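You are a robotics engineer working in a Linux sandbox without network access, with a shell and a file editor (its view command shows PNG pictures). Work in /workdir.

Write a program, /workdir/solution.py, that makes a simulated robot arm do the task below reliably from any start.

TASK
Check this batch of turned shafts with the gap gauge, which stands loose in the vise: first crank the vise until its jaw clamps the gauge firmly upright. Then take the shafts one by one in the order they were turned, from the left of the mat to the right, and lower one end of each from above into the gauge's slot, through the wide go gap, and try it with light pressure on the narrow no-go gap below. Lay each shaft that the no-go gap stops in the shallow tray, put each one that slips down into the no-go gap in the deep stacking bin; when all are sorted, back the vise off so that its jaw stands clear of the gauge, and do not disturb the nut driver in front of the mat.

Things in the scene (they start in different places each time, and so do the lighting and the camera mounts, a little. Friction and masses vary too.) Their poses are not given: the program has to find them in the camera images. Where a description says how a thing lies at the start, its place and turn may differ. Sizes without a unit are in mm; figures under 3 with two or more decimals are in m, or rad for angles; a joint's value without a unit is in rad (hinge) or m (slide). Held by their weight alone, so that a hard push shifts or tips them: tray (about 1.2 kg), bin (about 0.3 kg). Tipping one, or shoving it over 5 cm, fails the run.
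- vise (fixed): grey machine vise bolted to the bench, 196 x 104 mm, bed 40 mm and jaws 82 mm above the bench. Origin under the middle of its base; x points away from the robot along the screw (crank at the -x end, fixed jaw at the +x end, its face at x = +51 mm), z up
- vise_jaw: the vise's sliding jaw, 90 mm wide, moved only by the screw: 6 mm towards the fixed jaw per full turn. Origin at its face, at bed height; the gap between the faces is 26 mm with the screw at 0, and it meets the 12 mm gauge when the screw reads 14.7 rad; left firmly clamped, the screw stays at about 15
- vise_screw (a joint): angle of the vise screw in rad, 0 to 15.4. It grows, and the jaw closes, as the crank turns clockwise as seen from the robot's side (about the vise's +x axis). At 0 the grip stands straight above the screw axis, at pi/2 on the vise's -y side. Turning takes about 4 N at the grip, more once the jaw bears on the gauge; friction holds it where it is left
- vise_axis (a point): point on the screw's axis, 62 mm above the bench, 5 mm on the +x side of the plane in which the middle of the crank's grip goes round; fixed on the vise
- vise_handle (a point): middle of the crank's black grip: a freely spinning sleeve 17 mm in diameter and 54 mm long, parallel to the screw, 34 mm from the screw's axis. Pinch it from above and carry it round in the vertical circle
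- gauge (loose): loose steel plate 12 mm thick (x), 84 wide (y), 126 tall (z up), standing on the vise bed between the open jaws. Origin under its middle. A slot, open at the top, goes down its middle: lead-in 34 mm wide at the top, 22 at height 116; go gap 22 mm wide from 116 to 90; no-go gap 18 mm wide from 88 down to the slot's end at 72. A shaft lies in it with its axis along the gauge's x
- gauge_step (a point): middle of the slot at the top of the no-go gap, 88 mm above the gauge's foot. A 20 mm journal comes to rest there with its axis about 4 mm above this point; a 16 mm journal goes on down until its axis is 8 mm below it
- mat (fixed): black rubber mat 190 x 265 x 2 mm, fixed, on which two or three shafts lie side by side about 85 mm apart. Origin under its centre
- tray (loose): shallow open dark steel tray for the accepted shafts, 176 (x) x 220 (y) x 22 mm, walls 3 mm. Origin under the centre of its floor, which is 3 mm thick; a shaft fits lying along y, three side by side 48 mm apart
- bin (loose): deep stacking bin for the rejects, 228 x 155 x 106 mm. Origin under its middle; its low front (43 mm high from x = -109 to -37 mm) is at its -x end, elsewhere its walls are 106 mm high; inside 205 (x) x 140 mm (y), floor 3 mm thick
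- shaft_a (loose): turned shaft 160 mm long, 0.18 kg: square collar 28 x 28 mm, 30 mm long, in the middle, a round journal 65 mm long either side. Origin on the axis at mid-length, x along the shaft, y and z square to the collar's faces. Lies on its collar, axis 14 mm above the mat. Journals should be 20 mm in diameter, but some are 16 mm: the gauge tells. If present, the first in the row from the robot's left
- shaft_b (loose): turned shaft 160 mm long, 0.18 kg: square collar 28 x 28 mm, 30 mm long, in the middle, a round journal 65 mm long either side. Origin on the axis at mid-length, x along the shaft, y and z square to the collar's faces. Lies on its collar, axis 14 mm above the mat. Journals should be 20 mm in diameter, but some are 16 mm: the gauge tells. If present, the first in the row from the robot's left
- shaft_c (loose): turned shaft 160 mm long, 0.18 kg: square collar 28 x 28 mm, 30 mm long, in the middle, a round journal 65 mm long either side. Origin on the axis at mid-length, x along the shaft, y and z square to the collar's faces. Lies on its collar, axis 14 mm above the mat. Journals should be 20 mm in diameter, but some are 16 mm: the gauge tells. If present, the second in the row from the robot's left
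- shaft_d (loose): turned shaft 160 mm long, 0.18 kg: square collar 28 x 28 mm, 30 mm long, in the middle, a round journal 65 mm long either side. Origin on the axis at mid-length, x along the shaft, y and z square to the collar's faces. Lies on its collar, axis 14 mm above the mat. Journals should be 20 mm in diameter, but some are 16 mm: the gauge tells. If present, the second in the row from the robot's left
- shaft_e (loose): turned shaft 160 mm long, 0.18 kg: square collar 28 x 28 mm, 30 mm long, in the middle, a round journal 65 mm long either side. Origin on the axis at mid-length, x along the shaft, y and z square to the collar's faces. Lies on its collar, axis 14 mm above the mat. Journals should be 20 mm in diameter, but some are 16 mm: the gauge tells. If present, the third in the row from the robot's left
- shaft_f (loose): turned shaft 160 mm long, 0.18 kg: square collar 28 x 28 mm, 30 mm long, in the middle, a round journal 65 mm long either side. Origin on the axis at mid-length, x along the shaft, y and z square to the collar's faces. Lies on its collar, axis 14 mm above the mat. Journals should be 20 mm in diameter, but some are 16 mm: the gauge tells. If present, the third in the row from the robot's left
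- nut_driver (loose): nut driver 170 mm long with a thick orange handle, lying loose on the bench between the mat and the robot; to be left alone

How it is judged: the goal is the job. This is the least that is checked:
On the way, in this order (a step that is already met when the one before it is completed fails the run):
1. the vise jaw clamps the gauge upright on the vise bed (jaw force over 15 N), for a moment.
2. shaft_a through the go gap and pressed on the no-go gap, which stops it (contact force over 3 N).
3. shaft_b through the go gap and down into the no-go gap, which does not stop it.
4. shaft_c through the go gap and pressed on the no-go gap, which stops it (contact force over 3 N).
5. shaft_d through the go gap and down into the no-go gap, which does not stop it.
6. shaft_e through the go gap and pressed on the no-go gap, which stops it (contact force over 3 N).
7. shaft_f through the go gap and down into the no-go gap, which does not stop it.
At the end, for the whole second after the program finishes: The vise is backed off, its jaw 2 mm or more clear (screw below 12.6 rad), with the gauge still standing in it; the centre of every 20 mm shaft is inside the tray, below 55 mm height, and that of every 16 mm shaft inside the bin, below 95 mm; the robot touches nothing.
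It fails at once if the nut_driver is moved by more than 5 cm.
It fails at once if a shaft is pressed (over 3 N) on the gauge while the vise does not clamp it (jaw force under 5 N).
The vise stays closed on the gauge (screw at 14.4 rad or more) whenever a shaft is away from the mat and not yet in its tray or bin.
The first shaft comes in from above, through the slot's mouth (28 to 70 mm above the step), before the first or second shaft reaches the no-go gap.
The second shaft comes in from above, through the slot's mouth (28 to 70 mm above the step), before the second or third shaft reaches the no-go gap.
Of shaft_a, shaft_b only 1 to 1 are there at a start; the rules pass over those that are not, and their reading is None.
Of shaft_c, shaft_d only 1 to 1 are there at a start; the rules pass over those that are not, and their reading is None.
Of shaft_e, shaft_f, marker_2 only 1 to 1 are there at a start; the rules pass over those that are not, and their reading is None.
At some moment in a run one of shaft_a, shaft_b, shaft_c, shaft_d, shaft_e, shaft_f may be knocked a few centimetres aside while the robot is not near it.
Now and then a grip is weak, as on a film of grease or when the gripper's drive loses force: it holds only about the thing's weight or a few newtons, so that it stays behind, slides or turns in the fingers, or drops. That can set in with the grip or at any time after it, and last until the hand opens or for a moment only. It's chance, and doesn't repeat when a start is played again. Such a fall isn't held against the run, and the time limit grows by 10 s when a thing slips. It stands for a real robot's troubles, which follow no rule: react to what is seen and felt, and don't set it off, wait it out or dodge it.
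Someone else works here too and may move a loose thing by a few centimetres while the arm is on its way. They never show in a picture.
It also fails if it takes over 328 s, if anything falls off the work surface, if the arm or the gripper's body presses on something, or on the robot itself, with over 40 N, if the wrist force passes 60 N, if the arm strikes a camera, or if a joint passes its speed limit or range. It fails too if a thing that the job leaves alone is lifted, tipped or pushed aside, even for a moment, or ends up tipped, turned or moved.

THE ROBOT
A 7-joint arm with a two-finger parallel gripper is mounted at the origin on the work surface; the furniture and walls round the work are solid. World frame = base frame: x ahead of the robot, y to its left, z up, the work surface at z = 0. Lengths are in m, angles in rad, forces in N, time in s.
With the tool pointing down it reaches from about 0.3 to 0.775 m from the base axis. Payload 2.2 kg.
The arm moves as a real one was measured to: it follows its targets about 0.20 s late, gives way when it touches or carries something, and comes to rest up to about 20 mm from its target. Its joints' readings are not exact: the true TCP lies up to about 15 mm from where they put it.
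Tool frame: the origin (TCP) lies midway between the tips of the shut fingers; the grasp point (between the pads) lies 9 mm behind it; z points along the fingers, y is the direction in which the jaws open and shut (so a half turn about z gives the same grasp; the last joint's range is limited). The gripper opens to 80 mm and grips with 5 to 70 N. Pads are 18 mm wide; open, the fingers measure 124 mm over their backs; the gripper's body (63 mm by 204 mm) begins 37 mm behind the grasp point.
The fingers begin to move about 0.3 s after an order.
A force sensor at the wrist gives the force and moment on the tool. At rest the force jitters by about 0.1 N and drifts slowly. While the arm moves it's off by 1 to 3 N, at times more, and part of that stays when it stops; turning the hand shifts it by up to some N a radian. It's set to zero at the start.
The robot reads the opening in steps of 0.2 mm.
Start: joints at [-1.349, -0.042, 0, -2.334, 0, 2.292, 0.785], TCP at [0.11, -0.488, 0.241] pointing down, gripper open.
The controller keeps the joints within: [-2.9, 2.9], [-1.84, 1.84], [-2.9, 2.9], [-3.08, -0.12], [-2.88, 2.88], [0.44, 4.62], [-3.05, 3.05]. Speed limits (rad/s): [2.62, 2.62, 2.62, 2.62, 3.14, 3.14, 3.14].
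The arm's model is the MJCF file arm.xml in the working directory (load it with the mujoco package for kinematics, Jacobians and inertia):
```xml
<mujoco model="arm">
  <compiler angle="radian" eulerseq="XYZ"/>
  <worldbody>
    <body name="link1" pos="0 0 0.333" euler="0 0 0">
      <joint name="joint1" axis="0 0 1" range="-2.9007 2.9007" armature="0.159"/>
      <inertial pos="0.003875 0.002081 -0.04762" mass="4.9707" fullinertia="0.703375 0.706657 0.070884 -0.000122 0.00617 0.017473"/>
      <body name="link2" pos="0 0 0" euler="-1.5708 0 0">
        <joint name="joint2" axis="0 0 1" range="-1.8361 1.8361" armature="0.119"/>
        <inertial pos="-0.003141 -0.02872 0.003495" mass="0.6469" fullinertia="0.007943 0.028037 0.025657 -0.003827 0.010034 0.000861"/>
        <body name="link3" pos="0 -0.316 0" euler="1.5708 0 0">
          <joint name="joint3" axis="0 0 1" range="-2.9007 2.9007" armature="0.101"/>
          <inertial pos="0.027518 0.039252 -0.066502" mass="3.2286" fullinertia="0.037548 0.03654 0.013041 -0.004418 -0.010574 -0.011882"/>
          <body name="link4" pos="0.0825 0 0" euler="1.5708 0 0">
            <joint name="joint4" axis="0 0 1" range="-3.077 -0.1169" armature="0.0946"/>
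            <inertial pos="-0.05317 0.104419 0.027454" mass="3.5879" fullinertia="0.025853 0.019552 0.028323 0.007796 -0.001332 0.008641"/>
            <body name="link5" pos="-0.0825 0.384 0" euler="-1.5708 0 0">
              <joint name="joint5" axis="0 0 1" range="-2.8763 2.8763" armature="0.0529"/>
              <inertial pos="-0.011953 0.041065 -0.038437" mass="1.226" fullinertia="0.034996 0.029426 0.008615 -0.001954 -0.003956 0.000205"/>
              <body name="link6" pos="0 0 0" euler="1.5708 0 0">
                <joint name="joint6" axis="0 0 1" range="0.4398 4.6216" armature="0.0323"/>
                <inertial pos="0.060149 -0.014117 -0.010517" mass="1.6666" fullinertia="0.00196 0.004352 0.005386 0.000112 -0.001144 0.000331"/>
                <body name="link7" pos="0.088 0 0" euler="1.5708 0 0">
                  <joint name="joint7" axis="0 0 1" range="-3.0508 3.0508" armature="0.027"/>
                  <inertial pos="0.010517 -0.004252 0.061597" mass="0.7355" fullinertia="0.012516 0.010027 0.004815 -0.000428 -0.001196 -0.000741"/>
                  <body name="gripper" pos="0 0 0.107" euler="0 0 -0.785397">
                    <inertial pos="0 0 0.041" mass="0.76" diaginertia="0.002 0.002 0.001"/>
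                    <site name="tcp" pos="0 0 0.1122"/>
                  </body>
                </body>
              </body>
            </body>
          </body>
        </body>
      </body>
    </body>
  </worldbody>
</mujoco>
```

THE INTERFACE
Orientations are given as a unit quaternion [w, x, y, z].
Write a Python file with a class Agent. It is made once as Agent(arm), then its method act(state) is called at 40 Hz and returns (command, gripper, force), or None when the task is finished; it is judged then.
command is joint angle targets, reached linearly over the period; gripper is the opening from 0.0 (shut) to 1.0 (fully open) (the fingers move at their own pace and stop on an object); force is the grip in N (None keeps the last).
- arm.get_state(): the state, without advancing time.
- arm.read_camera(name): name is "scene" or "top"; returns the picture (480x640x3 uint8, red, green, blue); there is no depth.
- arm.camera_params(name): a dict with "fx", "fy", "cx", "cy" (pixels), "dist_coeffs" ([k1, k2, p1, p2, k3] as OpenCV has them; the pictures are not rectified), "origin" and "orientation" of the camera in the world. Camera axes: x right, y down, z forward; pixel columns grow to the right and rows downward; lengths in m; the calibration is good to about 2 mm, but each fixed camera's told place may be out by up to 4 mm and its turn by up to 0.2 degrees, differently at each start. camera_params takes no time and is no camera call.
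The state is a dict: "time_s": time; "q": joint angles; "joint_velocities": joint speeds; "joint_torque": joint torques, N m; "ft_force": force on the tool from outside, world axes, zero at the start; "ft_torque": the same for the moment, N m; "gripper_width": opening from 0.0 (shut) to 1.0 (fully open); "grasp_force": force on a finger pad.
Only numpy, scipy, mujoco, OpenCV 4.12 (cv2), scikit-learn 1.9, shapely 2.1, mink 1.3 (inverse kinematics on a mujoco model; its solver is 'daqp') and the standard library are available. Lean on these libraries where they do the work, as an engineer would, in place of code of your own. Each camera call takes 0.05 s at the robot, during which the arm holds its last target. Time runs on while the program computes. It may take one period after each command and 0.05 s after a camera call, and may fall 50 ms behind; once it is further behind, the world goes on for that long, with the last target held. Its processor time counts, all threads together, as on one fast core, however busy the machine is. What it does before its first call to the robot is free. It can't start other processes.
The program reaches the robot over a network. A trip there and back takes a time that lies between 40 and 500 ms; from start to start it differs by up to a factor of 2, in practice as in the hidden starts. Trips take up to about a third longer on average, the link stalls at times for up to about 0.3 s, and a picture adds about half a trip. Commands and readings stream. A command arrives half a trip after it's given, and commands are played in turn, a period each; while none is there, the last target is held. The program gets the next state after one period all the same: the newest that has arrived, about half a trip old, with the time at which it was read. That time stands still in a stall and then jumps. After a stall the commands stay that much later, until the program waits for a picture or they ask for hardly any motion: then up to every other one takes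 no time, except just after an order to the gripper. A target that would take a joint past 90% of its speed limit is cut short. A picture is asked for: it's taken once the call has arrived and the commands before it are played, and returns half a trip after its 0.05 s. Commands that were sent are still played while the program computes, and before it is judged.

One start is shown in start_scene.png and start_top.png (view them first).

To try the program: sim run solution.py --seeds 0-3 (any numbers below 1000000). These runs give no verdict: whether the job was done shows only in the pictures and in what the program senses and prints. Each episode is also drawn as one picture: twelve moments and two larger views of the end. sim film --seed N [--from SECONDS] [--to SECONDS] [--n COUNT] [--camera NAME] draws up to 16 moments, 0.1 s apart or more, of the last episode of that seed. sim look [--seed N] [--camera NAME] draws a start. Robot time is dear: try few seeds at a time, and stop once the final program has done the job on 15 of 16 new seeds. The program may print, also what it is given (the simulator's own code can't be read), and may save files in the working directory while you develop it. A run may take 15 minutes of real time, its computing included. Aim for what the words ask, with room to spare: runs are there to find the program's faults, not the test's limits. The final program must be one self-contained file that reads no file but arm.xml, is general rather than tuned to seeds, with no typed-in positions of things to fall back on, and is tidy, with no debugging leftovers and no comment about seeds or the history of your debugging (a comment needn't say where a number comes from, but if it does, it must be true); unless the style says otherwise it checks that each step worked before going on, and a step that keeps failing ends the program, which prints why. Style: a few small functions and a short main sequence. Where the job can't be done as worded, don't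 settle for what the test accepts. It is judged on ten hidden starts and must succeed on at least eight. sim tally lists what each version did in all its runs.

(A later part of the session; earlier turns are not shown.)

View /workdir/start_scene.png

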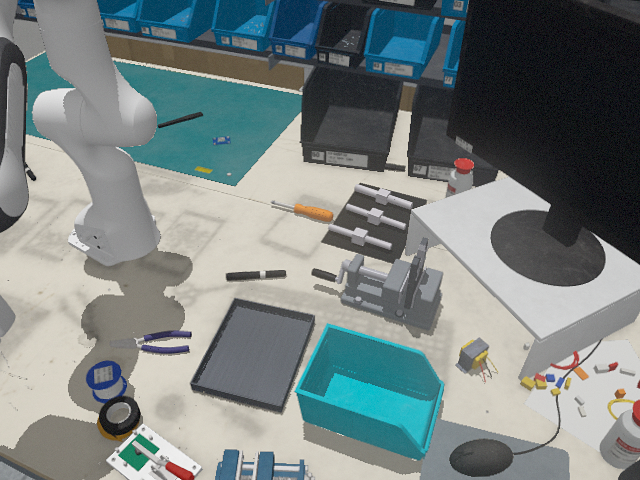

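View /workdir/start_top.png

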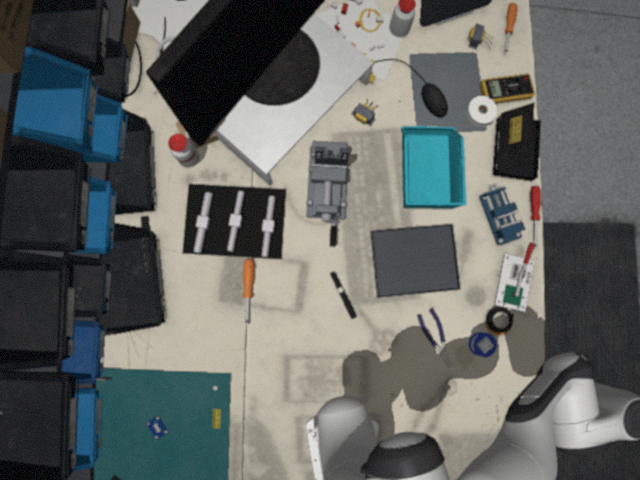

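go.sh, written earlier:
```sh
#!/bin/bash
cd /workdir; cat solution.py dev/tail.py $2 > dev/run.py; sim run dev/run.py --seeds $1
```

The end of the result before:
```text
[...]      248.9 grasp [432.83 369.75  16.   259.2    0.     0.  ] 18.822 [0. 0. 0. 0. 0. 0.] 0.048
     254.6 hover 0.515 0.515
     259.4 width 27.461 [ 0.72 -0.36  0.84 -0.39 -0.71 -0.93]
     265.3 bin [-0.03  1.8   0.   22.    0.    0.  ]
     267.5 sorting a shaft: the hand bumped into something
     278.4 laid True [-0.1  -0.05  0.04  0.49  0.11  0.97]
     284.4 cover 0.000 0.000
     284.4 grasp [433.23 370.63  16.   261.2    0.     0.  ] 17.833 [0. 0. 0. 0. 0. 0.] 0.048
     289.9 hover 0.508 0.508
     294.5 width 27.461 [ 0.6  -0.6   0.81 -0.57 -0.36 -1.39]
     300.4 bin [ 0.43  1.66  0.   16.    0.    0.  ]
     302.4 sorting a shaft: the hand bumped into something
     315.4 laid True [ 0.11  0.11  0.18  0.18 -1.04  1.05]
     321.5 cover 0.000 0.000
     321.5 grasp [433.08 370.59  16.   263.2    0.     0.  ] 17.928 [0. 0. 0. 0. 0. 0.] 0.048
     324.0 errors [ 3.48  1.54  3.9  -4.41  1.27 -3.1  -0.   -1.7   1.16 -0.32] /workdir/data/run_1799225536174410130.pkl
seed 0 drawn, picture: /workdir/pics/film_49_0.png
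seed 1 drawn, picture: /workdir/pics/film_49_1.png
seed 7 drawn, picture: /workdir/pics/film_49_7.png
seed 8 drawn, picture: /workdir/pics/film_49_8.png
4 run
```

```bash
cd /workdir && cat -n solution.py
```

```bash
cd /workdir && cat dev/tail.py dev/go.sh dev/ed.py dev/pl.py dev/a5.py; ls dev pics | head -100; sim tally
```

```text
     1	"""Sort turned shafts with a gap gauge that is clamped in a vise.
     2	
     3	A pose is [x, y, z, yaw, pitch, roll] in the world. The hand's pose is that of its grasp point;
     4	with all angles zero it points down and its jaws close along y. Steps that move the arm are
     5	generators that yield one joint command per period.
     6	"""
     7	import copy
     8	import itertools
     9	from collections import deque
    10	
    11	import cv2
    12	import mink
    13	import mujoco
    14	import numpy as np
    15	from scipy.linalg import null_space
    16	from scipy.optimize import least_squares, linear_sum_assignment
    17	from scipy.spatial import KDTree
    18	from scipy.spatial.transform import Rotation
    19	
    20	MM = 1e-3
    21	DT = 1 / 40
    22	
    23	
    24	class Fault(Exception):
    25	    """A step did not work."""
    26	
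    27	
    28	# ---------------------------------------------------------------- shapes
    29	
    30	def vec(x=0., y=0., z=0., yaw=0., pitch=0., roll=0.):
    31	    return np.array([x, y, z, yaw, pitch, roll])
    32	
    33	
    34	def rotation(pose):
    35	    return Rotation.from_euler('ZYX', pose[..., 3:]).as_matrix()
    36	
    37	
    38	def to_world(pose, points):
    39	    return points @ np.swapaxes(rotation(pose), -1, -2) + pose[..., None, :3]
    40	
    41	
    42	def to_local(pose, points):
    43	    return (points - pose[:3]) @ rotation(pose)
    44	
    45	
    46	def shifted(pose, offset):
    47	    """The pose moved along its own axes, with the offset's angles added to its own."""
    48	    return pose + np.concatenate([offset[..., :3] @ rotation(pose).T, offset[..., 3:]], -1)
    49	
    50	
    51	def grid(*axes):
    52	    return np.array(list(itertools.product(*axes)), float)
    53	
    54	
    55	class Shape:
    56	    """Boxes (x0, x1, y0, y1, z0, z1) and rods along x (x0, x1, z, radius), given in mm.
    57	
    58	    wires are polylines that, if given, stand in pictures for the edges of the boxes.
    59	    tone is +1 for a thing that looks bright at the given spots and -1 for one that looks dark.
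    60	    """
    61	
    62	    def __init__(self, boxes=(), rods=(), wires=(), tone=0, spots=((0, 0, 0),)):
    63	        self.boxes = np.reshape(boxes, (-1, 3, 2)) * MM
    64	        self.rods = np.reshape(rods, (-1, 4)) * MM
    65	        self.wires = [np.array(wire) * MM for wire in wires]
    66	        self.tone, self.spots = tone, np.array(spots) * MM
    67	        hulls = [[(x0, x1), (-r, r), (z - r, z + r)] for x0, x1, z, r in self.rods]
    68	        self.solids = np.concatenate([self.boxes, np.reshape(hulls, (-1, 3, 2))])
    69	
    70	    def lines(self, eye):
    71	        """End points of the boxes' edges and of the rods' outlines as seen from the eye."""
    72	        for wire in self.wires:
    73	            yield from itertools.pairwise(wire)
    74	        for box in [] if self.wires else self.boxes:
    75	            for a, b in itertools.combinations(grid(*box), 2):
    76	                if np.count_nonzero(a != b) == 1:
    77	                    yield a, b
    78	        for x0, x1, z, r in self.rods:
    79	            side = np.cross([1, 0, 0], eye - [0, 0, z])
    80	            side *= r / np.linalg.norm(side)
    81	            a, b = np.array([x0, 0, z]), np.array([x1, 0, z])
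    82	            yield from ((a + side, b + side), (a - side, b - side))
    83	            yield from ((a - side, a + side), (b - side, b + side))
    84	
    85	    def edges(self, eye, spacing):
    86	        """Points on the lines that the shape's own boxes do not hide, and the lines' directions."""
    87	        points, tangents = [], []
    88	        for a, b in self.lines(eye):
    89	            length = np.linalg.norm(b - a)
    90	            n = max(1, round(length / spacing))
    91	            points.extend(a + np.outer((np.arange(n) + .5) / n, b - a))
    92	            tangents.extend([(b - a) / length] * n)
    93	        points, tangents = np.array(points), np.array(tangents)
    94	        cores = self.boxes + [.3 * MM, -.3 * MM]
    95	        hits = (cores - points[:, None, :, None]) / (eye - points)[:, None, :, None]
    96	        near, far = hits.min(3).max(2), hits.max(3).min(2)
    97	        seen = ~((near < far) & (far > 0)).any(1) | bool(self.wires)
    98	        return points[seen], tangents[seen]
    99	
   100	    def distance(self, points):
   101	        """Signed distance of points, in the shape's frame, from the shape."""
   102	        d = np.abs(points[..., None, :] - self.solids.mean(2)) - np.ptp(self.solids, axis=2) / 2
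   103	        return (np.linalg.norm(np.maximum(d, 0), axis=-1) + np.minimum(d.max(-1), 0)).min(-1)
   104	
   105	
   106	def open_box(x, y, height, wall):
   107	    return [(-x, x, -y, wall - y, 0, height), (-x, x, y - wall, y, 0, height),
   108	            (-x, wall - x, -y, y, 0, height), (x - wall, x, -y, y, 0, height)]
   109	
   110	
   111	MAT = Shape([(-95, 95, -132.5, 132.5, 0, 2)])
   112	TRAY = Shape(open_box(88, 110, 22, 3))
   113	BIN = Shape(open_box(114, 77.5, 106, 8),
   114	            wires=[[(-111, -77, 106), (60, -77, 106), (109, -69, 47), (109, 69, 47), (60, 77, 106),
   115	                    (-111, 77, 106), (-111, -77, 106)]])
   116	VISE = Shape([(-98, 98, -52, 52, 0, 14), (-93, 92, -36, 36, 14, 40), (51, 92, -45, 45, 40, 82),
   117	              (-93, -74, -26, 26, 40, 80)], [(-74, -10, 62, 7)])
   118	JAW = Shape([(-8, 39, -45, 45, 40, 82)])
   119	GAUGE = Shape([(-6, 6, -42, 42, 42, 72), (-6, 6, -42, -12, 72, 126), (-6, 6, 12, 42, 72, 126)],
   120	              tone=-1, spots=grid([-6], [-38, -20, 20, 38], [55, 70, 85]))
   121	GRIP = Shape(rods=[(-27, 27, 0, 8.5)], tone=-1, spots=grid(range(-22, 23, 11), [0], [0]))
   122	CRANK = Shape([(-120, -93, -34, 12, 34, 74), (-174, -120, -37, -17, 32, 52)])    # as it stands when clamped
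   123	SHAFT = Shape([(-15, 15, -14, 14, -14, 14)], [(-80, -15, 0, 9), (15, 80, 0, 9)],
   124	              tone=1, spots=grid(range(-72, 73, 12), [0], [0]))
   125	FLOOR = Shape([(-2000, 2000, -2000, 2000, -100, 0)])
   126	SHUT_FINGERS = Shape([(-9, 9, -25, 25, -9, 37)], tone=-1, spots=grid([9], [-5, 0, 5], [0, 5, 10]),
   127	                     wires=[[(9, -8.5, 16), (9, -8.5, -4), (9, 8.5, -4), (9, 8.5, 16)],
   128	                            [(9, -25, 22), (9, -14, 8), (9, -14, -4), (9, 14, -4), (9, 14, 8), (9, 25, 22)],
   129	                            [(22, -60, 42), (22, 60, 42)]])
   130	PALM = grid((-31.5, 31.5), (-102, 102), (37, 120)) * MM
   131	FINGERTIP = 9 * MM          # below the grasp point
   132	
   133	CRANK_RADIUS = 34 * MM
   134	CRANK_CENTRE = vec(x=-147 * MM, z=62 * MM)
   135	GAUGE_FOOT = vec(x=45 * MM, z=40 * MM)
   136	
   137	
   138	def crank_offset(angle):
   139	    return np.multiply.outer(np.cos(angle), vec(z=CRANK_RADIUS)) - np.multiply.outer(
   140	        np.sin(angle), vec(y=CRANK_RADIUS))
   141	
   142	
   143	# ---------------------------------------------------------------- vision
   144	
   145	def structure(image):
   146	    """Products xx, xy and yy of the picture's gradients, averaged over the colours."""
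   147	    smooth = cv2.GaussianBlur(image, (0, 0), .6)
   148	    gx, gy = cv2.Sobel(smooth, -1, 1, 0) / 8, cv2.Sobel(smooth, -1, 0, 1) / 8
   149	    return [cv2.transform(a, np.full((1, 3), 1 / 3)) for a in (gx * gx, gx * gy, gy * gy)]
   150	
   151	
   152	class View:
   153	    """A picture with its camera; `hidden` lists convex point sets that block the sight."""
   154	
   155	    def __init__(self, image, camera, hidden=()):
   156	        self.camera, self.eye = camera, np.array(camera['origin'])
   157	        self.axes = Rotation.from_quat(camera['orientation'], scalar_first=True).as_matrix()
   158	        self.image = image.astype(np.float32)
   159	        self.image /= np.percentile(self.image[::4, ::4].mean(2), 85)
   160	        clear = np.ones(image.shape[:2], np.float32)
   161	        for points in hidden:
   162	            cv2.fillConvexPoly(clear, cv2.convexHull(self.project(points).astype(np.int32)), 0)
   163	        self.cues = cv2.merge([*structure(self.image), clear])
   164	        self.tones = (np.minimum(self.image.min(-1), .6) - .3) * clear
   165	
   166	    def since(self, earlier):
   167	        """This view with only what is new since an earlier one; its image shows what is new and bright."""
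   168	        new, difference = copy.copy(self), self.image - earlier.image
   169	        xx, _, yy = structure(difference)
   170	        fresh = np.minimum((xx + yy) / (self.cues[..., 0] + self.cues[..., 2] + 1e-6), 1)
   171	        new.cues = self.cues * cv2.merge([fresh, fresh, fresh, np.ones_like(fresh)])
   172	        changed = np.clip((np.abs(cv2.GaussianBlur(difference, (0, 0), 1)).max(-1) - .03) / .08, 0, 1)
   173	        new.image = changed * np.clip(self.tones / .15, 0, 1) * earlier.cues[..., 3]
   174	        new.tones = (changed * (self.tones + .3) - .3) * self.cues[..., 3]
   175	        return new
   176	
   177	    def project(self, points):
   178	        c = self.camera
   179	        local = (points - self.eye) @ self.axes
   180	        xy = local[..., :2] / local[..., 2:]
   181	        xy = xy * (1 + c['dist_coeffs'][0] * (xy * xy).sum(-1, keepdims=True))
   182	        return xy * [c['fx'], c['fy']] + [c['cx'], c['cy']]
   183	
   184	    def sample(self, layer, points):
   185	        return cv2.remap(layer, self.project(points).astype(np.float32), None, cv2.INTER_LINEAR)
   186	
   187	    def score(self, shape, outline, poses):
   188	        """For each pose, how well the picture shows the shape's edges and its tone."""
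   189	        points, tangents = outline
   190	        uv = self.project(to_world(poses, points))
   191	        du, dv = np.moveaxis(self.project(to_world(poses, points + MM * tangents)) - uv, -1, 0)
   192	        cues = cv2.remap(self.cues, uv.astype(np.float32), None, cv2.INTER_LINEAR)
   193	        xx, xy, yy, clear = np.moveaxis(cues, -1, 0)
   194	        across = np.sqrt(np.abs(xx * dv * dv - 2 * xy * du * dv + yy * du * du) / (du * du + dv * dv))
   195	        score = (clear * (across / (across + .07) - .2)).mean(1)
   196	        return score + .4 * shape.tone * self.sample(self.tones, to_world(poses, shape.spots)).mean(1)
   197	
   198	
   199	def scorer(views, shape, pose):
   200	    """A function that rates poses of the shape near the given one."""
   201	    spacing = max(4 * MM, np.ptp(shape.solids) / 25)
   202	    outlines = [shape.edges(to_local(pose, view.eye), spacing) for view in views]
   203	    return lambda poses: np.mean([v.score(shape, o, poses) for v, o in zip(views, outlines)], 0)
   204	
   205	
   206	def fit(views, shape, pose, span):
   207	    """The best pose within +-span of the given one, along its own axes, and its score."""
   208	    rate = scorer(views, shape, pose)
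   209	    step = np.where(span > 0, vec(3 * MM, 3 * MM, 3 * MM, .04, .04, .04), 0)
   210	    offsets = grid(*[np.arange(-int(s / d), int(s / d) + 1) * d if d else [0] for s, d in zip(span, step)])
   211	    around = grid(*[(-d, 0, d) if d else [0] for d in step])
   212	    best = offsets[rate(shifted(pose, offsets)).argmax()]
   213	    for scale in (.6, .4, .3, .2, .1, .05):
   214	        offsets = best + scale * around
   215	        scores = rate(shifted(pose, offsets))
   216	        best = offsets[scores.argmax()]
   217	    return shifted(pose, best), scores.max()
   218	
   219	
   220	def candidates(view, feature, patches, centre, reach, cell, yaws):
   221	    """Level poses within reach of the centre where the picture looks like the patches, best first.
   222	
   223	    A patch is (x0, x1, y0, y1, value) in mm; the first one sets the pattern's size and background.
   224	    Yields each pose with its correlation.
   225	    """
   226	    n = int(np.hypot(*np.abs(patches[0][:4]).reshape(2, 2).max(1)) * MM / cell)
   227	    steps = np.arange(-reach - n * cell, reach + n * cell, cell)
   228	    points = np.stack(np.meshgrid(steps, steps, [0], indexing='ij'), -1)[:, :, 0] + centre
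   229	    plan = feature(view.sample(view.image, points))
   230	    u, v = np.mgrid[-n:n + 1, -n:n + 1] * cell / MM
   231	    matches = []
   232	    for yaw in yaws:
   233	        x, y = u * np.cos(yaw) + v * np.sin(yaw), v * np.cos(yaw) - u * np.sin(yaw)
   234	        pattern = np.full(u.shape, np.nan, np.float32)
   235	        for x0, x1, y0, y1, value in patches:
   236	            pattern[(x0 < x) & (x < x1) & (y0 < y) & (y < y1)] = value
   237	        used = np.isfinite(pattern).astype(np.float32) / np.isfinite(pattern).sum()
   238	        pattern = np.nan_to_num((pattern - np.nanmean(pattern)) / np.nanstd(pattern)) * used
   239	        variance = cv2.filter2D(plan ** 2, -1, used) - cv2.filter2D(plan, -1, used) ** 2
   240	        matches.append(cv2.filter2D(plan, -1, pattern) / np.sqrt(variance + .005))
   241	    yaw, match = yaws[np.argmax(matches, 0)], np.max(matches, 0)
   242	    match[np.linalg.norm(points - centre, axis=-1) > reach] = 0
   243	    while match.max() > 0:
   244	        at = np.unravel_index(match.argmax(), match.shape)
   245	        yield vec(*points[at], yaw[at]), match[at]
   246	        match[np.linalg.norm(points - points[at], axis=-1) < 25 * MM] = 0
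   247	
   248	
   249	def grey(image):
   250	    return np.minimum(image.mean(-1), 1)
   251	
   252	
   253	def white(image):
   254	    return np.minimum(image.min(-1), .7)
   255	
   256	
   257	def black(image):
   258	    return cv2.dilate(np.clip(3 * (.5 - grey(image)), 0, 1), np.ones((9, 9)))
   259	
   260	
   261	def cyan(image):
   262	    return np.clip(2.5 * (image[..., 1:].min(-1) - image[..., 0]) / (image[..., 1] + .1), 0, 1)
   263	
   264	
   265	def steely(image):
   266	    """How much bluer than the bench a grey thing is; shadows on the bench are not."""
   267	    image = image / np.percentile(image[::3, ::3], 80, axis=(0, 1)).astype(np.float32)
   268	    return np.clip(5 * (image[..., 2] - image[..., 0]) / (image.mean(-1) + .15), 0, 1) * (1 - cyan(image))
   269	
   270	
   271	# How the large things look from above: the height of the pattern, then (feature, patches).
   272	LOOKS = {
   273	    'mat': (0, [(black, [(-125, 125, -162, 162, 0), (-111, 111, -148, 148, 1)])]),
   274	    'tray': (15 * MM, [(grey, [(-102, 102, -124, 124, 1), (-88, 88, -110, 110, 0)])]),
   275	    'bin': (80 * MM, [(cyan, [(-128, 128, -91, 91, 0), (-114, 114, -77, 77, 1)])]),
   276	    'vise': (60 * MM, [(steely, [(-112, 112, -64, 64, 0), (-100, 98, -50, 50, 1)]),
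   277	                       (grey, [(-104, 104, -54, 54, .7), (-100, 98, -47, 47, .55), (38, 70, -42, 42, .15),
   278	                               (-13, -6, -44, 44, .35), (-97, -90, -30, 30, .35), (-70, -8, -8, 8, .8)])]),
   279	}
   280	SHAPES = {'mat': MAT, 'tray': TRAY, 'bin': BIN, 'vise': VISE}
   281	
   282	
< truncated lines 283-783 >
...n."""
   784	    yield from survey(robot, bench)
   785	    angle, centre = yield from take_crank(robot, bench)
   786	    angle = 13.3 + wrap(angle - 13.3)
   787	    yield from turn_crank(robot, bench, angle, centre, lambda now, _: -.8 if now > BACKED_OFF + .3 else None)
   788	    yield from survey(robot, bench)
   789	    print('open', bench.crank_angle() + 2 * np.pi)
   790	    if abs(wrap(bench.crank_angle() - BACKED_OFF)) > .7:
   791	        raise Fault('the crank did not come round')
   792	
   793	
   794	# ---------------------------------------------------------------- shafts
   795	
   796	LEVER = 55 * MM             # from the collar's middle to where the gauge meets the journal
   797	PRESS = 7.
   798	STOPPED, THROUGH = 90 * MM, 78.5 * MM   # a journal's axis above the gauge's foot, less the give under PRESS
   799	
   800	
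   801	def locate(bench):
   802	    """Find the shafts again: any may have been knocked, the first dropped. Tells if the first is found."""
   803	    resting = bench.obstacles()[:6] + [(FLOOR, vec())]
   804	    laid = [shifted(bench.tray, pose) for pose in bench.laid]
   805	    seen = find_shafts(bench.views[0], bench.mat, .17)
   806	
   807	    def is_wanted(pose):
   808	        in_bin = (np.abs(to_local(bench.bin, pose[:3])) < [.1, .07, .09]).all()
   809	        return is_new(pose, seen + laid) and not in_bin
   810	
   811	    for earlier in bench.references:
   812	        if len(seen) < len(bench.shafts):
   813	            fallen = find_fallen(bench.views, earlier, is_wanted, resting + [(SHAFT, pose) for pose in seen + laid])
   814	            seen += [] if fallen is None else [fallen]
   815	    costs = [1. if shaft.lifted else np.sum((shaft.pose - pose)[:2] ** 2) for shaft in bench.shafts for pose in seen]
   816	    rows, columns = linear_sum_assignment(np.reshape(costs, (len(bench.shafts), len(seen))))
   817	    for row, column in zip(rows, columns):
   818	        bench.shafts[row].pose = seen[column]
   819	    return 0 in rows
   820	
   821	
   822	def plan_grasp(shaft, obstacles, margin):
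   823	    """The plainest grasp with room for the hand: its pose in the shaft's frame, and the opening."""
   824	    options = grid(np.array([0, -35, 35, -52, 52, -70, 70]) * MM, [0, -4 * MM, 4 * MM], [0, 5 * MM],
   825	                   [0, -.3, .3, -.6, .6], [0, -.12, .12, -.25, .25, -.4, .4], [20 * MM, 12 * MM])
   826	    costs = np.abs(options) @ [80, 60, 100, 6, 4, -70] + np.abs(options[:, 3] - shaft[4])
   827	    best = (-np.inf, None, None)
   828	    for along, aside, up, pitch, roll, play in options[np.argsort(costs)]:
   829	        held = vec(along, aside, up, 0, pitch - shaft[4], roll)
   830	        opening = play + (18 if along else 28) * MM
   831	        points = to_world(shifted(shaft, held), hand_points(opening))
   832	        if points[:, 2].min() > 2.5 * MM and abs(held[4]) < .62:
   833	            room = min(clearance(points, obstacles), play - 2 * abs(aside))
   834	            best = max(best, (room, held, opening), key=lambda option: option[0])
   835	            if room > margin:
   836	                break
   837	    print('grasp', shaft * 1e3, best[0] / MM, best[1] * 1e3, best[2])
   838	    if best[0] < -8 * MM:
   839	        raise Fault('there is no room to grasp the shaft')
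   840	    return best[1:]
   841	
   842	
   843	def check_unmoved(robot, shaft):
   844	    """Look under the hand whether the shaft is still where it was."""
   845	    scene = [robot.look('scene')]
   846	    there = fit(scene, SHAFT, shaft.pose, vec(6 * MM, 6 * MM))[1]
   847	    nearby = fit(scene, SHAFT, shaft.pose, vec(36 * MM, 36 * MM, yaw=.16))[1]
   848	    print('hover', there, nearby)
   849	    if there < max(.7 * nearby, .12):
   850	        shaft.doubt('the shaft has been moved', shaft.pose[:2], 4 * MM)
   851	
   852	
   853	def pick(robot, bench, shaft):
   854	    """Grasp the shaft; only a square grip on the collar will do for going on with it."""
   855	    held, robot.opening = plan_grasp(shaft.pose, bench.obstacles(), (5 + 3 * shaft.misses) * MM)
   856	    grasp = shifted(shaft.pose, held)
   857	    level = shaft.pose[2] < 18 * MM and shaft.pose[4] == 0
   858	    on_mat = level and MAT.distance(to_local(bench.mat, shaft.pose[:3] * [1, 1, 0])) <= 0
   859	    yield from robot.travel(grasp + vec(z=60 * MM), 3 * MM)
   860	    if on_mat:
   861	        check_unmoved(robot, shaft)
   862	    shaft.misses += 1
   863	    yield from robot.move(grasp + vec(z=24 * MM), .06, limit=8.)
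   864	    yield from robot.wait(.3, limit=8.)
   865	    if (yield from robot.lower(grasp[2], .02)) and robot.hand[2] > grasp[2] + 4 * MM:
   866	        raise Fault('the hand came down on something')
   867	    shaft.misses -= 1
   868	    yield from robot.settle()
   869	    shaft.lifted, shaft.binned = True, False
   870	    yield from robot.grip(0.)
   871	    print('width', robot.width / MM, (robot.hand - grasp) / MM)
   872	    if robot.width < 12 * MM:
   873	        raise Fault('the fingers closed on nothing')
   874	    on_edge = 14 * MM * (np.cos(held[5]) + abs(np.sin(held[5])) - 1)
   875	    robot.held = held
   876	    robot.held[2] = robot.hand[2] - shaft.pose[2] - on_edge
   877	    if not level or held[[0, 4]].any() or abs(robot.width - 27.5 * MM) > 1.5 * MM:
   878	        raise Fault('this grip is only good for laying the shaft back on the mat')
   879	
   880	
   881	def lay_down(robot, hand, higher, lower):
   882	    """Lower the held shaft until it bears, which may be higher or lower than the hand pose, and let go."""
   883	    yield from robot.move(hand + vec(z=higher), .08, limit=10.)
   884	    yield from robot.settle(3 * MM)
   885	    bears = yield from robot.lower(hand[2] - lower, .02)
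   886	    print('laid', bears, (robot.hand - hand) / MM)
   887	    yield from robot.grip(robot.width + 8 * MM)
   888	    yield from robot.move(robot.target + vec(z=40 * MM), .06)
   889	
   890	
   891	def put_back(robot, bench):
   892	    """Lay the held shaft on the freest part of the mat, to grasp it afresh."""
   893	    spots = shifted(bench.mat, grid([-10 * MM], np.arange(95, -60, -10) * MM, [16 * MM], [0], [0], [0]))
   894	    points = np.r_[hand_points(46 * MM), SHAFT.spots - [0, 0, 8 * MM]]
   895	    spot = spots[np.minimum(clearance(to_world(spots, points), bench.obstacles()), 20 * MM).argmax()]
   896	    hand = shifted(spot, robot.held * [1, 0, 1, 0, 1, 0])
   897	    yield from robot.travel(hand + vec(z=70 * MM), 5 * MM)
   898	    yield from lay_down(robot, hand, 55 * MM, 15 * MM)
   899	
   900	
   901	def journal_in_hand(robot, bench):
   902	    """How far forward and up from its proper place the journal that goes into the gauge is seen."""
   903	    scene = robot.look('scene').since(bench.views[1])
   904	    seen, score = fit([scene], SHAFT, robot.hand, vec(21 * MM, 0, 12 * MM, pitch=.64))
   905	    ahead = vec(x=LEVER)
   906	    miss = to_local(robot.hand, shifted(seen, ahead)[:3]) - [LEVER, 0, -robot.held[2]]
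   907	    print('inhand', miss / MM, (seen - robot.hand)[4], score)
   908	    return miss[[0, 2]]
   909	
   910	
   911	def press_in_slot(robot, bench):
   912	    """Sink, giving way sideways, until the journal is pressed on something; returns its height."""
   913	    sideways = rotation(bench.gauge)[:2, 1]
   914	    pressed = 0.
   915	    for _ in range(round(16 / DT)):
   916	        height = robot.hand[2] - robot.held[2] - bench.gauge[2]
   917	        push, load = robot.force[:2] @ sideways, robot.force[2]
   918	        pressed = pressed + DT if load > PRESS - 1.5 and abs(push) < 2 else 0.
   919	        if pressed > .6 or height < THROUGH - 5 * MM:
   920	            return height
   921	        sink = np.clip(2.5 * MM * (PRESS - load), -.01, .02 if height > STOPPED + 16 * MM else .01)
   922	        give = 2.5 * MM * (push - np.clip(push, -.7, .7))
   923	        robot.debug = (height, push, load, sink, give, 0, 0, 0)
   924	        yield from robot.step(robot.target + DT * vec(*sideways * give, -sink),
   925	                              trimming=np.linalg.norm(robot.force) < 1.5)
   926	    raise Fault('the journal does not settle in the slot')
   927	
   928	
   929	def try_in_gauge(robot, bench, shaft):
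   930	    """Lower a journal into the slot and press lightly; tells whether the no-go gap stops it."""
   931	    above = shifted(bench.gauge, vec(x=-LEVER, z=148 * MM))
   932	    before_gauge = shifted(above, vec(x=-45 * MM, z=7 * MM))
   933	    yield from robot.travel(before_gauge, 3 * MM)
   934	    before = journal_in_hand(robot, bench)
   935	    if abs(before[0]) > 10 * MM or not -4.5 * MM < before[1] < 9 * MM:
   936	        shaft.doubt('the shaft has shifted in the fingers', before, 3 * MM)
   937	    yield from robot.move(above, limit=8.)
   938	    yield from robot.settle()
   939	    height = yield from press_in_slot(robot, bench)
   940	    print('height', height / MM, robot.force, to_local(above, robot.hand[:3]) / MM)
   941	    yield from robot.move(robot.target + vec(z=SAFE_Z - robot.target[2]), .06)
   942	    yield from robot.travel(before_gauge, 3 * MM)
   943	    turned = (journal_in_hand(robot, bench) - before)[1]
   944	    if abs(turned) > 4.5 * MM:
   945	        shaft.doubt('the shaft turned in the fingers while it was pressed', np.array([turned, height]), 2 * MM)
   946	    if min(abs(height - STOPPED), abs(height - THROUGH)) > 3.5 * MM:
   947	        raise Fault(f'the journal came to rest at {height / MM:.0f} mm, neither on the no-go gap nor in it')
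   948	    return bool(abs(height - STOPPED) < abs(height - THROUGH))
   949	
   950	
   951	def tray_spot(bench):
   952	    """A place for a shaft along the tray, nearest to the robot, with room for the hand.
   953	
   954	    Only where the bin leaves no room does the hand lean away from it and let go a little above the floor.
   955	    """
   956	    points = np.r_[hand_points(30 * MM), grid(range(-80, 81, 20), [-10, 10], [0]) * MM]
   957	    obstacles = [(shape, pose) for shape, pose in bench.obstacles() if shape in (TRAY, BIN, CRANK, SHAFT)]
   958	    for above, roll in ((0, 0), (8 * MM, .2), (18 * MM, .35), (32 * MM, .45), (60 * MM, 0)):
   959	        offsets = grid(np.arange(-48, 49, 4) * MM, [-14 * MM, 14 * MM], [17 * MM], [-.15, 0, .15], [0], [0])
   960	        lying = shifted(bench.tray, offsets - vec(yaw=np.pi / 2))
   961	        spots = lying + vec(z=above, roll=roll)
   962	        room = np.minimum(clearance(to_world(spots, points), obstacles),
   963	                          clearance(to_world(lying, SHAFT.spots), obstacles) - 14 * MM)
   964	        k = np.argmax(30 * np.minimum(room, 7 * MM) - offsets[:, 0] - .2 * np.abs(offsets[:, 3]))
   965	        if room[k] > 3.5 * MM:
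   966	            print('spot', offsets[k] / MM, room[k] / MM, above)
   967	            return spots[k], above
   968	    raise Fault('there is no room in the tray')
   969	
   970	
   971	def lay_in_tray(robot, bench):
   972	    yield from robot.move(shifted(robot.target, vec(x=-70 * MM)))       # round the bin, not over it
   973	    yield from robot.travel(tray_spot(bench)[0] + vec(z=.12), 10 * MM)
   974	    was = bench.tray
   975	    bench.tray = follow([robot.look('top'), robot.look('scene')], TRAY, bench.tray)
   976	    print('tray', (bench.tray - was) / MM)
   977	    spot, above = tray_spot(bench)
   978	    yield from robot.move(spot + vec(z=.11))
   979	    yield from lay_down(robot, spot, 25 * MM, 0 if above else 10 * MM)
   980	
   981	
   982	def put_in_bin(robot, bench, shaft):
   983	    """Let go as deep in the bin as its rim lets the hand reach."""
   984	    spot = vec(y=(-18, 18, 0)[bench.rejects] * MM, z=78 * MM)
   985	    yield from robot.travel(shifted(bench.bin, spot + vec(z=80 * MM)), 10 * MM)
   986	    was = bench.bin
   987	    bench.bin = follow([robot.look('top'), robot.look('scene')], BIN, bench.bin)
   988	    print('bin', (bench.bin - was) / MM)
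   989	    yield from robot.move(shifted(bench.bin, spot + vec(z=70 * MM)), .1)
   990	    yield from robot.move(shifted(bench.bin, spot), .06, limit=8.)
   991	    yield from robot.settle(5 * MM)
   992	    shaft.binned = True
   993	    yield from robot.grip(44 * MM)
   994	
   995	
   996	def has_arrived(bench, shaft):
   997	    """Whether one more shaft is seen where the gauge sent this one; notes it if so."""
   998	    if shaft.good:
   999	        laid = find_shafts(bench.views[0], bench.tray, 70 * MM)
  1000	        print('in tray', len(laid))
  1001	        if len(laid) > len(bench.laid):
  1002	            bench.laid = [np.r_[to_local(bench.tray, pose[:3]), (pose - bench.tray)[3:]] for pose in laid]
  1003	            return True
  1004	    elif shaft.good is not None:
  1005	        cover = bench.bin_cover()
  1006	        print('cover', bench.cover, cover)
  1007	        if cover > bench.cover + .05 or (shaft.binned and not locate(bench)):   # hidden by the other rejects
  1008	            bench.rejects, bench.cover = bench.rejects + 1, cover
  1009	            return True
  1010	    return False
  1011	
  1012	
  1013	def sort_shaft(robot, bench):
  1014	    """Gauge the first of the remaining shafts and put it away, from whatever state the last try left."""
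  1015	    shaft = bench.shafts[0]
  1016	    if robot.held is not None:
  1017	        yield from put_back(robot, bench)
  1018	    yield from survey(robot, bench)
  1019	    if has_arrived(bench, shaft):
  1020	        return
  1021	    if not locate(bench):
  1022	        raise Fault('cannot find the shaft')
  1023	    yield from pick(robot, bench, shaft)
  1024	    if shaft.good is None:
  1025	        shaft.good = yield from try_in_gauge(robot, bench, shaft)
  1026	        print('GOOD' if shaft.good else 'REJECT')
  1027	    yield from lay_in_tray(robot, bench) if shaft.good else put_in_bin(robot, bench, shaft)
  1028	    yield from survey(robot, bench)
  1029	    if not has_arrived(bench, shaft):
  1030	        raise Fault('the shaft is not seen where it was put')
  1031	
  1032	
  1033	def job(robot):
  1034	    bench = Bench(robot)
  1035	    yield from attempt(robot, 'calibrating', lambda: calibrate(robot, bench))
  1036	    yield from attempt(robot, 'clamping the gauge', lambda: clamp(robot, bench), 5)
  1037	    while bench.shafts:
  1038	        yield from attempt(robot, 'sorting a shaft', lambda: sort_shaft(robot, bench), 8)
  1039	        bench.shafts.pop(0)
  1040	    yield from attempt(robot, 'backing the vise off', lambda: back_off(robot, bench), 5)
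  1041	
  1042	
  1043	class Agent:
  1044	    def __init__(self, arm):
  1045	        self.robot = Robot(arm)
  1046	        self.steps = job(self.robot)
  1047	
  1048	    def act(self, state):
  1049	        self.robot.sense(state)
  1050	        try:
  1051	            return next(self.steps, None)
  1052	        except Fault as fault:
  1053	            print(f'Stopped: {fault}')
  1054	            return None
```

```text

import pickle as _pk, time as _tm, builtins as _b, traceback as _tb
np.set_printoptions(precision=2, suppress=True, linewidth=200)
_A = Agent; _S = {'t': 0, 'out': []}
def print(*a, **k):
    s = '%6.1f ' % _S['t'] + ' '.join('%.3f' % x if isinstance(x, (float, np.floating)) else str(x) for x in a); _S['out'].append(s); _b.print(s)
class Agent(_A):
    def __init__(s, arm):
        s.log = []; s.pics = []
        class W:
            get_state = staticmethod(arm.get_state); camera_params = staticmethod(arm.camera_params)
            def read_camera(w, n):
                im = arm.read_camera(n); r = s.robot
                s.pics.append(dict(t=_S['t'], name=n, im=im, hand=r.hand.copy(), cam=dict(r.cameras[n]), outline=r.outline(), width=r.width)); return im
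        super().__init__(W())
    def act(s, st):
        _S['t'] = st['time_s']; r = s.robot; r.debug = None
        try: out = super().act(st)
        except Exception:
            print(_tb.format_exc()); out = None
        if out is not None and 'HOOK' in globals(): out = HOOK(s, st, out)
        s.log.append(dict(st, hand=r.hand, target=r.target, trim=r.trim, force=r.force.copy(), debug=r.debug, opening=r.opening))
        if out is None or st['time_s'] > 324:
            n = '/workdir/data/run_%d.pkl' % _tm.time_ns(); print('errors', r.errors * 1e3, n)
            _pk.dump((s.log, s.pics, _S['out']), open(n, 'wb')); return None
        return out
_B = Bench.__init__
def _dia(v, p):
    g = np.moveaxis(np.mgrid[-70:71:2, -18:18.1:.5, 0:1], 0, -1)[:, :, 0] * MM; g = g[np.abs(g[:, 0, 0]) > .024]
    pr = v.sample(v.image, to_world(p, g)).mean((0, 2)); lo = pr[[0, -1]].mean()
    return round(float(((pr - lo) > (pr.max() - lo) * .4).sum() * .5), 1)
def _init(s, robot):
    _B(s, robot); print('DIAMETERS', [_dia(s.views[0], x.pose) for x in s.shafts]); _S['bench'] = s
Bench.__init__ = _init
#!/bin/bash
cd /workdir; cat solution.py dev/tail.py $2 > dev/run.py; sim run dev/run.py --seeds $1
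s=open('/workdir/solution.py').read()
def rep(a,b):
    global s
    assert s.count(a)==1,(s.count(a),a)
    s=s.replace(a,b)
def cut(a,b,new):
    global s
    i=s.index(a);j=s.index(b,i); s=s[:i]+new+s[j:]
def done(): open('/workdir/solution.py','w').write(s)
from v import *
import sys
L,P,O=pickle.load(open(sorted(glob.glob('../data/run_*%s*'%sys.argv[1].strip('-')))[-1],'rb'))
a,b=float(sys.argv[2]),float(sys.argv[3])
L=[l for l in L if a<=l['time_s']<=b]; g=lambda k:np.array([l[k] for l in L])
dbg=np.array([l['debug'] if l['debug'] is not None else [0]*8 for l in L])
h=g('hand')
plot('t',g('time_s'),[('hand',h[:,:3]),('hand-target',np.clip((h-g('target'))[:,:3]*1e3,-25,25)),('trim',g('trim')*[1e3,1e3,1e3,100,100,100]),('force',g('force')),('w,gf',np.c_[g('gripper_width')*80,g('grasp_force')]),('d01',dbg[:,:2]),('d23',dbg[:,2:4]),('d4-7',dbg[:,4:]*1e3)],H=190)
import sys; sys.path.insert(0,'..')
from solution import *
from v import fk,save,glob,pickle
from t1 import draw,U
ims=[]
for a in sys.argv[1:]:
    key,name,ts=a.split(':'); L,P,O=pickle.load(open(glob.glob('../data/run_*%s*'%key)[0],'rb'))
    for t in ts.split(','):
        p=min((p for p in P if p['name']==name),key=lambda p:abs(p['t']-float(t)))
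        v=View(p['im'],p['cam'],p['outline'])
        if p['hand'][2]>.24 or name=='top':
            k=1.7; c=np.array([.52,.12,0.]) if name=='top' else np.array([.52,.1,.03]); k=2 if name=='top' else 2.5
        else: k=5; c=p['hand'][:3]
        im=cv2.resize(p['im'],None,fx=k,fy=k,interpolation=cv2.INTER_CUBIC)
        if k==5: draw(im,v,SHAFT,p['hand'],k)
        u,w=(v.project(c)*k).astype(int); im=np.pad(im,((330,330),(330,330),(0,0)));ims.append(im[w+100:w+580,u:u+660].copy()); cv2.putText(ims[-1],'%s %.1f'%(key,p['t']),(5,20),0,.7,(255,0,0),2)
ims+=[ims[0]*0]*2
save('s',np.vstack([np.hstack(ims[i:i+3]) for i in range(0,len(ims)-2,3)]))
dev:
a1.py
a2.py
a3.py
a4.py
a5.py
a6.py
c1.py
cal.py
e1.py
ed.py
go.sh
ident.py
idf.py
idf2.py
p1.py
p2.py
pl.py
run.py
snap.py
t1.py
t2.py
t3.py
t4.py
t5.py
t6.py
t7.py
t8.py
t9.py
tail.py
v.py
x1.py
x2.py

pics:
film_10_0.png
film_10_1.png
film_12_2.png
film_12_3.png
film_37_4.png
film_38_5.png
film_39_4.png
film_40_6.png
film_41_6.png
film_45_0.png
film_45_1.png
film_45_2.png
film_45_3.png
film_49_0.png
film_49_1.png
film_49_7.png
film_49_8.png
part_0_3.png
s.png
t.png
version 1, dev/snap.py: 8 runs, on seeds 0-7; peak wrist force 0 N, highest fall 0 mm, largest shift of a thing to be left alone 0 mm
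version 2, dev/ident.py: 2 runs, on seeds 0-1; peak wrist force 12 N, highest fall 0 mm, largest shift of a thing to be left alone 0 mm
version 3, dev/cal.py: 2 runs, on seeds 2-3; peak wrist force 12 N, highest fall 0 mm, largest shift of a thing to be left alone 0 mm
version 4, dev/snap.py: 24 runs, on seeds 8-31; peak wrist force 0 N, highest fall 0 mm, largest shift of a thing to be left alone 0 mm
version 5, dev/run.py: 1 runs, on seeds 4; peak wrist force 17 N, highest fall 0 mm, largest shift of a thing to be left alone 0 mm
version 6, dev/run.py: 1 runs, on seeds 5; peak wrist force 4 N, highest fall 0 mm, largest shift of a thing to be left alone 0 mm
version 7, dev/run.py: 1 runs, on seeds 4; peak wrist force 25 N, highest fall 38 mm, largest shift of a thing to be left alone 0 mm
version 8, dev/run.py: 1 runs, on seeds 6; peak wrist force 27 N, highest fall 0 mm, largest shift of a thing to be left alone 0 mm
version 9, dev/run.py: 1 runs, on seeds 6; peak wrist force 38 N, highest fall 0 mm, largest shift of a thing to be left alone 0 mm
version 10, dev/run.py: 4 runs, on seeds 0-3; peak wrist force 28 N, highest fall 45 mm, largest shift of a thing to be left alone 0 mm
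version 11, dev/run.py: 4 runs, on seeds 0-1,7-8; peak wrist force 28 N, highest fall 40 mm, largest shift of a thing to be left alone 21 mm
The program as it stands hasn't run.
```

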